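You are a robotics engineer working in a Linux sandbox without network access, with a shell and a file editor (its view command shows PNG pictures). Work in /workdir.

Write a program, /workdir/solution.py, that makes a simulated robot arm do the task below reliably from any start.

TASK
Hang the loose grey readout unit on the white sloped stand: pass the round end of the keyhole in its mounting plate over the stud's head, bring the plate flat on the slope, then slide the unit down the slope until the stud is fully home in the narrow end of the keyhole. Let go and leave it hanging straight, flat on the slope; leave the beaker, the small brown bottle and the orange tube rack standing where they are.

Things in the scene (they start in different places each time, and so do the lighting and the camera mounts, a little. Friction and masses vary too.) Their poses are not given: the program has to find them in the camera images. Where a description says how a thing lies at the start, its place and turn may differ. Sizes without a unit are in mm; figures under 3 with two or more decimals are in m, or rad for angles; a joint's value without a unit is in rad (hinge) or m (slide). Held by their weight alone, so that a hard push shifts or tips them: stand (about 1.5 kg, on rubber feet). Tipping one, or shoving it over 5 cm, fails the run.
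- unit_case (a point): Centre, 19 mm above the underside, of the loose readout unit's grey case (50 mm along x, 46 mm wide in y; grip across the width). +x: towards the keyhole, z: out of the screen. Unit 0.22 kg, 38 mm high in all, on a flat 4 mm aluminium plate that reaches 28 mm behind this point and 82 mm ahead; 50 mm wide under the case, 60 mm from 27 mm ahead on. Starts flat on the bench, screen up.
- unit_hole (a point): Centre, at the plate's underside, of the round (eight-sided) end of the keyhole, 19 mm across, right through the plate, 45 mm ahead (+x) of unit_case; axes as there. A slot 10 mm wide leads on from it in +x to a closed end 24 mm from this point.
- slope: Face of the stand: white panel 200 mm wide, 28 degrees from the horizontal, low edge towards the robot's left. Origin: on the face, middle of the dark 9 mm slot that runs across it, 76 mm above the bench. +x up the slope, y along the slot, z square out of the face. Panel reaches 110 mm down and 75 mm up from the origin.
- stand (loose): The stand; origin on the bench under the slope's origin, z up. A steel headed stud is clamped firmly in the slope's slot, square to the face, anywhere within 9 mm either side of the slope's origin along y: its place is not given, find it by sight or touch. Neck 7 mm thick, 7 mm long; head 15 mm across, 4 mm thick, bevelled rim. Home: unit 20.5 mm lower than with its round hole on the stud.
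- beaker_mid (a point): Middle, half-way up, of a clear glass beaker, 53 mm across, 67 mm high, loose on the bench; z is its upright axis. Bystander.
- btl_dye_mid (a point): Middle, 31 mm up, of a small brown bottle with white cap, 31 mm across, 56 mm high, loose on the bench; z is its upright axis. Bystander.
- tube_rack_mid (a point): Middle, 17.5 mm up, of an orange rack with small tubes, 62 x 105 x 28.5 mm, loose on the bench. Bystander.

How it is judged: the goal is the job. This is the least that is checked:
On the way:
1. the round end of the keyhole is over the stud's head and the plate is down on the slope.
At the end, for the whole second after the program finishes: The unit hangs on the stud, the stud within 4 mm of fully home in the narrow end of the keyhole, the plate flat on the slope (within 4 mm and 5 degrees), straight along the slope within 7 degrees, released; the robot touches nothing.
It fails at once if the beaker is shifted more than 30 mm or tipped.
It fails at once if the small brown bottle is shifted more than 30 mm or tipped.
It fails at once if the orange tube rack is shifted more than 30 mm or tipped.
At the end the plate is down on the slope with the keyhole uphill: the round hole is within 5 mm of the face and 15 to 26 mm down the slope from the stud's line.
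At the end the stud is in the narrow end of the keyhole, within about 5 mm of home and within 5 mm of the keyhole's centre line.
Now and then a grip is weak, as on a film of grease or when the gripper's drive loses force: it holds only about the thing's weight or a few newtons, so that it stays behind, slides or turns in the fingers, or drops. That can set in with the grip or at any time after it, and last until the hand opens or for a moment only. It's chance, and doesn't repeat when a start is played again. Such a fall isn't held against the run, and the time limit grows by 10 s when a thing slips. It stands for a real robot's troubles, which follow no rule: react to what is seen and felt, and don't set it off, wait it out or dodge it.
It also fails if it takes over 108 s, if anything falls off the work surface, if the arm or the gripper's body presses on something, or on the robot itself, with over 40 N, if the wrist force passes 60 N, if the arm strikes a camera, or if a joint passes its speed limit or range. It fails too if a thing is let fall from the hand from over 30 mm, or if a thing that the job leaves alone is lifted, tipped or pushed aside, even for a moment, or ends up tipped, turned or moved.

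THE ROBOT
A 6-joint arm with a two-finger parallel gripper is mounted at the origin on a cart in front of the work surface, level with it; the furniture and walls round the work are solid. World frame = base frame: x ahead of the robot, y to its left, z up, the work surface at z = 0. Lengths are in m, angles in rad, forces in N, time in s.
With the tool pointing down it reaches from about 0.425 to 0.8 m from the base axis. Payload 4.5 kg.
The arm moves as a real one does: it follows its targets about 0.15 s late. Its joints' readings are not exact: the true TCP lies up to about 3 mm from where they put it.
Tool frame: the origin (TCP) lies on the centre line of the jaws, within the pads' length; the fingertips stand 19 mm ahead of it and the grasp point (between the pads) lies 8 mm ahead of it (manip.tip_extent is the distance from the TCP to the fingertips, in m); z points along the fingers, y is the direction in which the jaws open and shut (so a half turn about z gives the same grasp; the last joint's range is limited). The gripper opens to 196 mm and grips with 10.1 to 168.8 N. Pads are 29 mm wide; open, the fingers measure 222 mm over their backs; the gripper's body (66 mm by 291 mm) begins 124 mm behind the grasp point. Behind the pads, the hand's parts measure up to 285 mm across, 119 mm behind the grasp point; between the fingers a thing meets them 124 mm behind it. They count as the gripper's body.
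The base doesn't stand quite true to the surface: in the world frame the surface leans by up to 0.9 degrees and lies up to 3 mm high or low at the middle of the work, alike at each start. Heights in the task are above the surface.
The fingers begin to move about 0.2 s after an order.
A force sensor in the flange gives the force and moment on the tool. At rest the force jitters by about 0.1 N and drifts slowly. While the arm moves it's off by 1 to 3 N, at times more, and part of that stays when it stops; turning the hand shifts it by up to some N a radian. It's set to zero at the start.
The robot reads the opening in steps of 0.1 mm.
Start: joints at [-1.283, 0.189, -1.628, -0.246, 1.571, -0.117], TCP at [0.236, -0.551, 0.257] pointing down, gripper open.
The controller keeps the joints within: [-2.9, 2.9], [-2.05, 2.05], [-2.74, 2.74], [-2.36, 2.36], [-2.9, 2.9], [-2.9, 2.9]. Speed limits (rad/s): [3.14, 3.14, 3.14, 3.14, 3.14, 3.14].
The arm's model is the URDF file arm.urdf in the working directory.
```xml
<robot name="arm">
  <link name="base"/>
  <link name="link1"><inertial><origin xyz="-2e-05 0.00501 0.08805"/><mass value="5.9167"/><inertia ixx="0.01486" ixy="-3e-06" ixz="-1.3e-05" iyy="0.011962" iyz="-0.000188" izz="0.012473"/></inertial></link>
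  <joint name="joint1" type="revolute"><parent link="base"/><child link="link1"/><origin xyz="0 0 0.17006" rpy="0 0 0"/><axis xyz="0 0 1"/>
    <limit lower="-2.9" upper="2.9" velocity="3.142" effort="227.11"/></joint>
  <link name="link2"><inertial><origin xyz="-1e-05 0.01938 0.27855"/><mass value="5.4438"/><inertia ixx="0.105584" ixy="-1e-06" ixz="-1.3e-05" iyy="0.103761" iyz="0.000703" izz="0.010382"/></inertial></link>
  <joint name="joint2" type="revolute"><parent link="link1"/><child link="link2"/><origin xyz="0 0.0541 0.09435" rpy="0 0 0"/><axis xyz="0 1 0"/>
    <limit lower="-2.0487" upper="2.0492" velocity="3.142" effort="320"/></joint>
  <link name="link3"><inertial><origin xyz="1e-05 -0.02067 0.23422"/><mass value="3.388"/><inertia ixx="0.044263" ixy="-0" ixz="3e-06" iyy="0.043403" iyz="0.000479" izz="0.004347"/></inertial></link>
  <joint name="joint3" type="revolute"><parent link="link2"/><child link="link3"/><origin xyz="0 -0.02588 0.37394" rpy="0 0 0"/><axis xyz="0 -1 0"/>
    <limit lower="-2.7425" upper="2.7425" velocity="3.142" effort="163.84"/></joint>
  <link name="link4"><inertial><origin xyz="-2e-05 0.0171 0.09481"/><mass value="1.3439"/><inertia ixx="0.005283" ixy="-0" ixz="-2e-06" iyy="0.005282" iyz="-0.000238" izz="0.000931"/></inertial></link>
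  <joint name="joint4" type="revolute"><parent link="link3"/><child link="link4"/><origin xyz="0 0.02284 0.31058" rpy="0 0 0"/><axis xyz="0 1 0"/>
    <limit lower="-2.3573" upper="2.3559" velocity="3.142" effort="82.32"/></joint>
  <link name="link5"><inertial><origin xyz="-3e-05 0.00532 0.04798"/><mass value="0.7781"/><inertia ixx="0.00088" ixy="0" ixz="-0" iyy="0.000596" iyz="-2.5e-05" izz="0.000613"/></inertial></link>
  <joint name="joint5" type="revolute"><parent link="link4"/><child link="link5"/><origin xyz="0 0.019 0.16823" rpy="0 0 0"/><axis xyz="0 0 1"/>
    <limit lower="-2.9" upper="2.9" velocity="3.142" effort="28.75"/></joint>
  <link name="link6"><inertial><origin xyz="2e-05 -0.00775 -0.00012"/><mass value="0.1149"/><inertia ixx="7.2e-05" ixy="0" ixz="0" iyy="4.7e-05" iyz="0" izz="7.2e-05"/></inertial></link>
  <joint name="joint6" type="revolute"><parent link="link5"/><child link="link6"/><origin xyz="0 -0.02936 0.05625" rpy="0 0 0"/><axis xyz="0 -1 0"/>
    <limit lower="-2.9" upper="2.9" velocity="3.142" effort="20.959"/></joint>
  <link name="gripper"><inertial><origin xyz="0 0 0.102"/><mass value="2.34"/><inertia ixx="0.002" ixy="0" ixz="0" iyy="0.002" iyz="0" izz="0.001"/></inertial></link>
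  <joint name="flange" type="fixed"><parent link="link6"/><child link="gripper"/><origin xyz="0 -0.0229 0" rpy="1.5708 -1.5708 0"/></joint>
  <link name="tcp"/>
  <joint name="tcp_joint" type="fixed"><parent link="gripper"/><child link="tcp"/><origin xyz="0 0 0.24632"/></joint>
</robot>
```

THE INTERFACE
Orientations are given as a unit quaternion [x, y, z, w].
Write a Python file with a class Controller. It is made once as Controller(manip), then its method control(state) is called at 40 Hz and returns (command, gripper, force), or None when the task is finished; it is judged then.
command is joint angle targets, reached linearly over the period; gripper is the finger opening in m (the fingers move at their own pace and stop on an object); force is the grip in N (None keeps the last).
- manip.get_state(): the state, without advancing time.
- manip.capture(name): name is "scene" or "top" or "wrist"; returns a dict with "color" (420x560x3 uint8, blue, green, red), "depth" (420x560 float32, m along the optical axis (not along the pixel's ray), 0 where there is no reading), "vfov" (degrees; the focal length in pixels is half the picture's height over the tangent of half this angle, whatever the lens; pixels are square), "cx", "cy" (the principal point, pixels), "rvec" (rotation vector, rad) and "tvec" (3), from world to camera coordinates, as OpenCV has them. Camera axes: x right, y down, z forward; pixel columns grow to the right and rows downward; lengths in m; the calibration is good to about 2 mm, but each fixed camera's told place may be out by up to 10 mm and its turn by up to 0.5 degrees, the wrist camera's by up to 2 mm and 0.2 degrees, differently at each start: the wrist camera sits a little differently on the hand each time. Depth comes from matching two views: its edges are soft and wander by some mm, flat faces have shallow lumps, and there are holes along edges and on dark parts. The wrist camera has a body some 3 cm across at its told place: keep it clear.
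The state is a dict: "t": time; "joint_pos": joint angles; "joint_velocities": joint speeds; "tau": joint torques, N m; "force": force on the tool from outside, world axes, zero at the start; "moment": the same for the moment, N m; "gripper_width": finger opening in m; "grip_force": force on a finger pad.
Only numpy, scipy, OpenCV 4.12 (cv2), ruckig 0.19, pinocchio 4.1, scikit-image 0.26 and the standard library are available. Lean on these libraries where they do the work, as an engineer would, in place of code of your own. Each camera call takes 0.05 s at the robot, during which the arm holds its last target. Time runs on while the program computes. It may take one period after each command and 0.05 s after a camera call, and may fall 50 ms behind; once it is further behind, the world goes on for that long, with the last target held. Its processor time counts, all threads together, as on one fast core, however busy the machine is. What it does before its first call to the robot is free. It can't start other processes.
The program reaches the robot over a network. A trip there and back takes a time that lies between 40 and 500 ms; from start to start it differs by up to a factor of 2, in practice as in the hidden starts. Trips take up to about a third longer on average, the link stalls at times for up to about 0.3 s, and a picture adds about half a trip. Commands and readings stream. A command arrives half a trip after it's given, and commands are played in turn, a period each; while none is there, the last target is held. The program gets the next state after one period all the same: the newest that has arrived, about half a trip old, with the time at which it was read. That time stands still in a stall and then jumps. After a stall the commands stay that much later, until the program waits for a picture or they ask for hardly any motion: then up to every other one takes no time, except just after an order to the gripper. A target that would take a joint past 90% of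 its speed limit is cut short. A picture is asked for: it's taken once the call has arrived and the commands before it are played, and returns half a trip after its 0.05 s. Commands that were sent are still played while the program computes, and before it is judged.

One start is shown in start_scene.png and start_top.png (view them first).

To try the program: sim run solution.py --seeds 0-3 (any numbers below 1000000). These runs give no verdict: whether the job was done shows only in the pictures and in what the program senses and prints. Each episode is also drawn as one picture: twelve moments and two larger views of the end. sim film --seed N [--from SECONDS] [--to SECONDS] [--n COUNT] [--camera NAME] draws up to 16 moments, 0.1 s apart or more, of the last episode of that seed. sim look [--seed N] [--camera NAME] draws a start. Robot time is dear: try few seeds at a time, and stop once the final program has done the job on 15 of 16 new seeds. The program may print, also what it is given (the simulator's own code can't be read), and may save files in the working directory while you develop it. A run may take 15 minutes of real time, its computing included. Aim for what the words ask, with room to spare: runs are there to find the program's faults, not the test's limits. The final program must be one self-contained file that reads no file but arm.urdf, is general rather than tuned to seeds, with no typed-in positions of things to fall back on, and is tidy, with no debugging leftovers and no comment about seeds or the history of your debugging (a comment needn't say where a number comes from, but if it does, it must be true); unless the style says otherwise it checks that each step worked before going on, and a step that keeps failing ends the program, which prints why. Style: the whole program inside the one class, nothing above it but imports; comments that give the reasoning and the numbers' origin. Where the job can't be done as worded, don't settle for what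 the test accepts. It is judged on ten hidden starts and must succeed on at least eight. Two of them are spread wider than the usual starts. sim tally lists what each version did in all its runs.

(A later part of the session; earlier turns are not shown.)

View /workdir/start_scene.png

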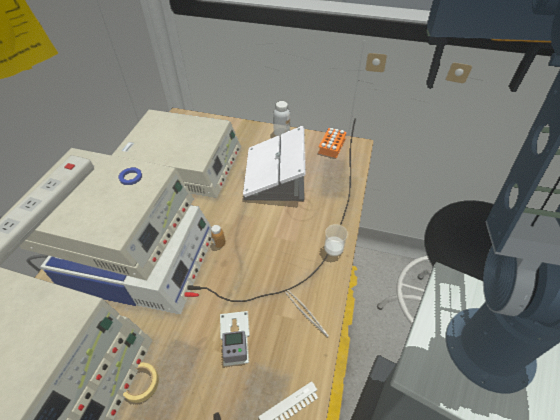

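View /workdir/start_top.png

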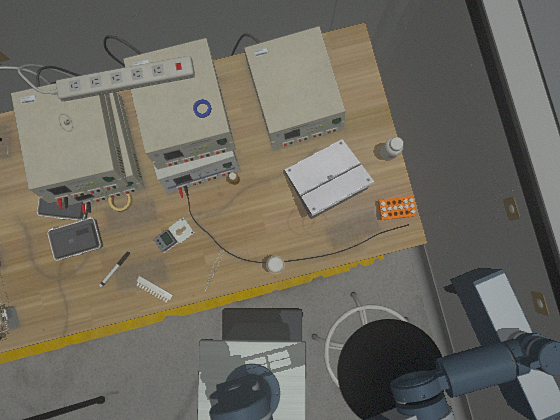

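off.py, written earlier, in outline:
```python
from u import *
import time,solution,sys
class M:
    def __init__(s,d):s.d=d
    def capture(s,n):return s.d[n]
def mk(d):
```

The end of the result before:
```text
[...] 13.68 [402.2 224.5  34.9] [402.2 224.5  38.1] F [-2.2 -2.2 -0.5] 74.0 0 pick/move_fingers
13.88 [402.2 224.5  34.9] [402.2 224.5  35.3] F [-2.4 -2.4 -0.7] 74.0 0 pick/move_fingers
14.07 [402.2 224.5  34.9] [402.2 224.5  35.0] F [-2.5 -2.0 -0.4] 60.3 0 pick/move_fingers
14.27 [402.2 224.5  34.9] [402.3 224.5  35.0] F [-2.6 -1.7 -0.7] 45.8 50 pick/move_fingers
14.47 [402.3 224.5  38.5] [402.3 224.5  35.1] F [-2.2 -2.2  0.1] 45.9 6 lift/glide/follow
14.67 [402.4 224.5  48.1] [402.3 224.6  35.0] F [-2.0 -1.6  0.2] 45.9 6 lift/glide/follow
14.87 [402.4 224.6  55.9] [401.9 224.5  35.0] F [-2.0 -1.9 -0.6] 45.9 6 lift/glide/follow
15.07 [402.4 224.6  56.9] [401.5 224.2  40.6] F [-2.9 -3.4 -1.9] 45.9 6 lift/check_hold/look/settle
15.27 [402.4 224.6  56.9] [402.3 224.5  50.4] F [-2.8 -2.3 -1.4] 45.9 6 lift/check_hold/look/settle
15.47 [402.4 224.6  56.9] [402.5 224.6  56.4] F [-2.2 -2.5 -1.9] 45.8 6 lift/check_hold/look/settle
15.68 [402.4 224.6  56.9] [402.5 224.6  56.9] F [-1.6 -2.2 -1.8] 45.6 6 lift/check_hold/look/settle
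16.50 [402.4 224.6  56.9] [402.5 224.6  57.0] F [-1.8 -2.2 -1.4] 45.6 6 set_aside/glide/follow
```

```bash
cd /workdir; cat > rp.py <<'E'
from off import *
def load(f):
    C,L=pickle.load(open(f,'rb'));c=mk(dict(wrist=C[0],top=C[1],st=L[0][0]));return c,C,L
def view(c,cap):
    c.manip.d[cap['name']]=cap;return c.capture(cap['name'])
E
cat > st.py <<'E'
from rp import *
rows=[]
for f in sys.argv[1:]:
    c,C,L=load(f);ims=[]
    for cap in C[2:]:
        w=cap['where'];
        if cap['name']!='wrist' or 'lift' in w:continue
        v=view(c,cap);c.stud=cap['stud'];u=c.find_unit(v);c.unit=u if u is not None else cap['unit']
        if 'look_at_unit' in w and not c.is_threaded():continue
        if 'aim' in w and c.seat().along>-.02:ok=0
        else: ok=c.measure_stud(v,.04 if 'stand' in w else .011)
        print(f,w,ok,(np.linalg.inv(C[3]['stud'])@c.stud)[:3,3]*1e3,c.describe(c.seat()))
        xs=np.arange(.014,-.014,-.0001);o=ortho(cap,c.stud,xs,xs,.009);cv2.circle(o,(140,140),75,(0,0,255),1);ims.append(o)
    rows.append(np.hstack((ims+[ims[0]*0]*7)[:7]))
cv2.imwrite('m.png',np.vstack(rows))
E
python3 st.py d/r17552585.pkl d/r17552476.pkl d/r17580955.pkl
python3 -c "
from rp import *
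c,C,L=load('d/r17522030.pkl')
c.stud=C[3]['stud'];c.measure_loose_unit(view(c,C[3]));c.q=C[-1]['q'];c.in_hand=C[-1]['in_hand'];print(C[-1]['where'],c.q,c.in_hand,c.room([c.fk(c.q)]))
for g in (.02,.04,.06,.09):T=c.tool_on_slope(-.055,g);print(g,c.room([T]),c.ik(T),T[:3,3])
for x,g in ((0,.016),(0,0),(-.0205,0)):T=c.tool_on_slope(x,g);print(g,c.room([T]),c.ik(T),T[:3,3])
"
```

View /workdir/m.png

```text
d/r17552585.pkl look_at_stand/look/capture True [0. 0. 0.] hole -116.5 mm along, -435.1 across, -22.8 up; tilt 27.7, skew 144.9 degrees
d/r17552585.pkl handle_unit/aim/check_hold/look/capture True [-0.5371 -0.279  -0.3705] hole -54.5 mm along, 0.1 across, 20.3 up; tilt 0.3, skew 0.1 degrees
d/r17552585.pkl handle_unit/aim/check_hold/look/capture 0 [-0.5377 -0.2788 -0.3703] hole 0.0 mm along, -0.0 across, 16.1 up; tilt 0.1, skew 0.0 degrees
d/r17552585.pkl handle_unit/lower_over_stud/check_hold/look/capture True [ 0.1327 -0.0227 -0.0806] hole -1.1 mm along, -0.1 across, 0.1 up; tilt 0.3, skew -0.1 degrees
d/r17552585.pkl handle_unit/slide_home/check_hold/look/capture True [ 0.1353  0.028  -0.1733] hole -21.3 mm along, 0.0 across, 1.3 up; tilt 0.5, skew -0.1 degrees
d/r17552585.pkl look_at_unit/look/capture True [ 0.3987  0.2024 -0.0834] hole -21.5 mm along, -0.7 across, 0.1 up; tilt 0.5, skew -0.1 degrees
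d/r17552476.pkl look_at_stand/look/capture True [-0. -0.  0.] hole -247.7 mm along, -390.4 across, 45.2 up; tilt 27.8, skew 111.4 degrees
d/r17552476.pkl handle_unit/aim/check_hold/look/capture True [ 0.0155 -0.1412 -0.3035] hole -55.0 mm along, 0.1 across, 20.4 up; tilt 0.2, skew 0.0 degrees
d/r17552476.pkl handle_unit/aim/check_hold/look/capture 0 [ 0.0161 -0.1412 -0.3073] hole -0.0 mm along, -0.1 across, 16.0 up; tilt 0.1, skew 0.0 degrees
d/r17552476.pkl handle_unit/lower_over_stud/check_hold/look/capture True [ 0.1772 -0.1369  0.0146] hole -0.4 mm along, 0.5 across, 0.2 up; tilt 0.2, skew -0.2 degrees
d/r17552476.pkl handle_unit/slide_home/check_hold/look/capture True [ 0.0782 -0.4079 -0.0892] hole -21.2 mm along, 0.2 across, 0.7 up; tilt 0.5, skew 0.1 degrees
d/r17552476.pkl look_at_unit/look/capture True [-0.2471 -0.4947 -0.1722] hole -20.8 mm along, 0.2 across, 0.2 up; tilt 0.0, skew -0.0 degrees
d/r17580955.pkl look_at_stand/look/capture True [0. 0. 0.] hole -157.9 mm along, -443.3 across, 0.4 up; tilt 27.3, skew -106.4 degrees
d/r17580955.pkl handle_unit/aim/check_hold/look/capture True [-0.6788 -0.4193 -0.4678] hole -54.2 mm along, 0.4 across, 20.5 up; tilt 0.1, skew 0.1 degrees
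d/r17580955.pkl handle_unit/aim/check_hold/look/capture 0 [-0.6811 -0.4194 -0.4614] hole -0.1 mm along, 0.0 across, 16.0 up; tilt 0.3, skew -0.2 degrees
d/r17580955.pkl handle_unit/lower_over_stud/check_hold/look/capture True [ 0.7748  1.0479 -0.244 ] hole -1.7 mm along, -1.1 across, 0.3 up; tilt 0.2, skew 0.0 degrees
d/r17580955.pkl handle_unit/slide_home/check_hold/look/capture True [-0.4671  0.3369 -0.2512] hole -5.6 mm along, 0.7 across, 0.3 up; tilt 0.2, skew -0.0 degrees
d/r17580955.pkl handle_unit/slide_home/check_hold/look/capture True [-0.7238 -0.2317 -0.3359] hole -20.9 mm along, 0.7 across, 0.6 up; tilt 0.3, skew 0.1 degrees
d/r17580955.pkl look_at_unit/look/capture True [-0.9269 -0.2975 -0.2264] hole -20.5 mm along, 0.8 across, -0.1 up; tilt 0.1, skew -0.0 degrees
handle_unit/lift/check_hold/look/capture [ 0.3489  0.4756 -1.9925 -0.8831  1.5805 -0.2177] [[ 1.     0.     0.    -0.006]
 [-0.    -1.    -0.    -0.   ]
 [-0.    -0.    -1.     0.03 ]
 [ 0.     0.     0.     1.   ]] 0.0
0.02 0.012203603311174508 [-0.127   0.8358 -1.0029  0.1662  1.3312  2.6606] [ 0.6532 -0.0842  0.0754]
0.04 0.010984499 [-0.121   0.8501 -0.9161  0.24    1.3338  2.6662] [ 0.6619 -0.0805  0.093 ]
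0.06 0.0059845 [-0.1151  0.8706 -0.8183  0.3185  1.3363  2.6717] [ 0.6706 -0.0768  0.1106]
0.09 0.0059845 [-0.1065  0.9177 -0.6406  0.4511  1.3399  2.6797] [ 0.6836 -0.0713  0.1371]
0.016 -4.6985381302855e-05 [-0.1619  0.6857 -1.213   0.0982  1.3167  2.6279] [ 0.6069 -0.1042  0.0978]
0 -0.003000000000000111 [-0.1674  0.6816 -1.2699  0.0441  1.3144  2.6227] [ 0.6    -0.1071  0.0837]
0 -0.003000000000000111 [-0.1542  0.7342 -1.2043  0.0602  1.3199  2.6352] [ 0.6165 -0.0999  0.0741]
```

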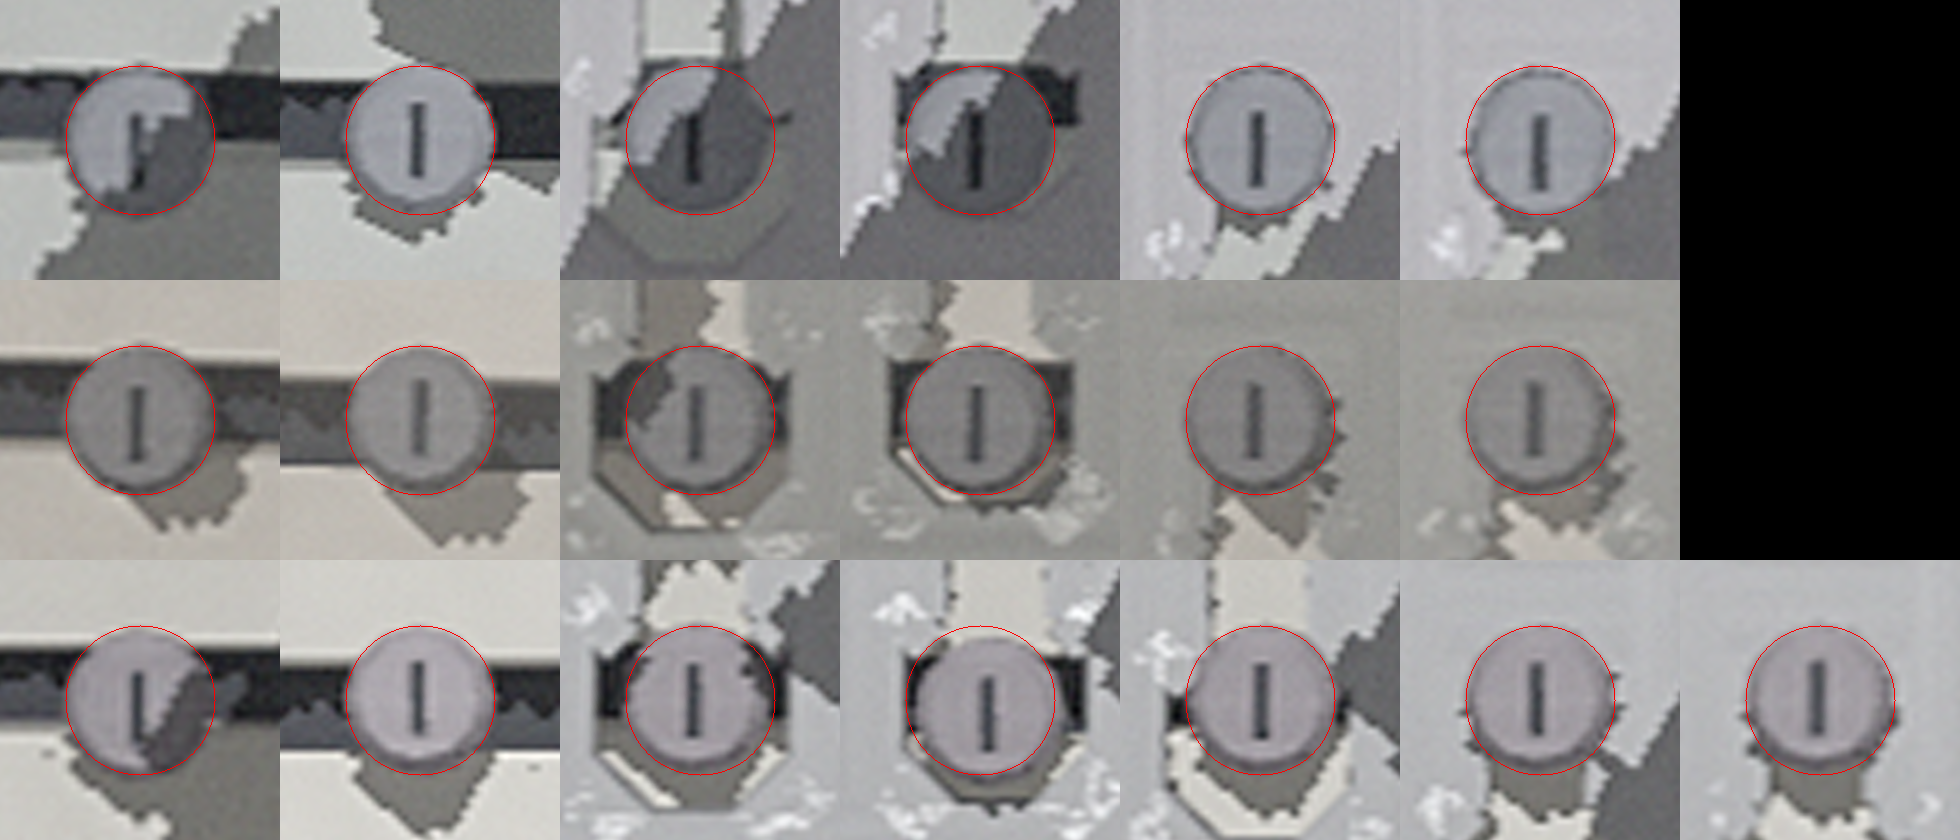

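```bash
cd /workdir; python3 - <<'E'
from rp import *
c,C,L=load('d/r17522030.pkl')
c.stud=C[3]['stud'];c.measure_loose_unit(view(c,C[3]));c.q=C[-1]['q'];c.in_hand=C[-1]['in_hand']
r0=c.room
def room(t,held=True):
    r=r0(t,held)
    if len(t)>5:
        a=[r0([x]) for x in t];i=np.argmin(a);print('%.3f'%r,i,t[i][:3,3],t[30][:3,3])
    return r
c.room=room
try:next(c.travel(c.tool_on_slope(-.055,.02)))
except Exception as e:print(e)
im=hm(c.heights[...,None]*[1,1,1],0,.25);im=cv2.resize(im,None,fx=8,fy=8,interpolation=0)
for T in (c.fk(c.q),c.tool_on_slope(-.055,.02)):
  for p in c.apply(T,np.vstack([c.hand_points,c.apply(c.in_hand,c.underside)])):
    k=(p[:2]-c.map_corner)/.005*8+4;cv2.circle(im,(int(k[1]),int(k[0])),2,(255,255,255),-1)
cv2.imwrite('m.png',im[500:1400,900:2300][::-1,::-1])
E
```

View /workdir/m.png

```text
-0.010 1 [0.5299 0.264  0.0519] [0.6335 0.1034 0.0511]
-0.010 1 [0.5284 0.2634 0.0519] [0.5966 0.0969 0.0511]
-0.010 1 [0.5315 0.2646 0.0519] [0.6706 0.1099 0.0511]
-0.012 34 [0.5778 0.0689 0.0537] [0.56   0.0904 0.0513]
-0.010 1 [0.5333 0.2653 0.0519] [0.708  0.1164 0.0512]
-0.010 3 [0.5322 0.2617 0.0657] [0.6301 0.1093 0.0625]
-0.010 3 [0.53   0.2608 0.0657] [0.5931 0.1025 0.0625]
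-0.010 2 [0.5305 0.2653 0.0627] [0.6674 0.1161 0.0626]
-0.010 5 [0.533  0.261  0.0856] [0.6294 0.1109 0.082 ]
-0.010 3 [0.528  0.2599 0.0657] [0.5562 0.0957 0.0626]
-0.010 2 [0.532  0.2659 0.0628] [0.705  0.1229 0.0627]
-0.010 5 [0.5306 0.26   0.0855] [0.5925 0.1041 0.082 ]
-0.010 5 [0.5356 0.262  0.0858] [0.6665 0.1178 0.0821]
-0.010 6 [0.5315 0.2629 0.1031] [0.6298 0.1107 0.1038]
-0.010 5 [0.5284 0.2591 0.0855] [0.5557 0.0972 0.0821]
-0.010 5 [0.5386 0.2632 0.086 ] [0.7041 0.1247 0.0824]
-0.010 6 [0.5297 0.2622 0.103 ] [0.593  0.1039 0.1038]
-0.010 6 [0.5335 0.2637 0.1033] [0.6668 0.1176 0.104 ]
-0.010 9 [0.5382 0.2559 0.1274] [0.6302 0.1105 0.1256]
-0.010 6 [0.528  0.2614 0.103 ] [0.5565 0.0971 0.1039]
-0.010 6 [0.5358 0.2646 0.1036] [0.7042 0.1244 0.1043]
-0.010 12 [0.5451 0.2349 0.1275] [0.5936 0.1038 0.1256]
-0.010 9 [0.5425 0.2576 0.1279] [0.6671 0.1173 0.1258]
-0.010 17 [0.5747 0.2134 0.1589] [0.6311 0.1103 0.1584]
-0.010 23 [0.5511 0.1491 0.1247] [0.5572 0.097  0.1258]
-0.010 9 [0.5474 0.2595 0.1287] [0.7044 0.1241 0.1263]
-0.010 18 [0.5623 0.2004 0.1574] [0.5948 0.1036 0.1584]
-0.010 15 [0.5765 0.2322 0.161 ] [0.6677 0.117  0.1587]
-0.010 21 [0.5926 0.189  0.191 ] [0.6324 0.1101 0.1913]
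-0.010 31 [0.5624 0.0893 0.1593] [0.5586 0.0969 0.1586]
-0.010 13 [0.5708 0.2484 0.1627] [0.705  0.1237 0.1592]
-0.003 1 [0.5271 0.2694 0.0647] [0.5963 0.1034 0.1913]
-0.010 17 [0.5846 0.2262 0.1932] [0.6688 0.1167 0.1917]
-0.003 1 [0.5271 0.2694 0.0647] [0.5604 0.0968 0.1917]
-0.010 16 [0.5911 0.2382 0.1963] [0.7059 0.1234 0.1924]
-0.003 1 [0.5281 0.2697 0.0656] [0.6355 0.1099 0.2361]
-0.003 1 [0.5281 0.2697 0.0656] [0.5997 0.1034 0.2361]
-0.010 20 [0.6034 0.2118 0.2378] [0.6717 0.1165 0.2365]
-0.003 1 [0.5281 0.2697 0.0656] [0.5642 0.0968 0.2366]
-0.010 18 [0.6033 0.2339 0.2419] [0.7089 0.1232 0.2376]
no clear way for the hand
```

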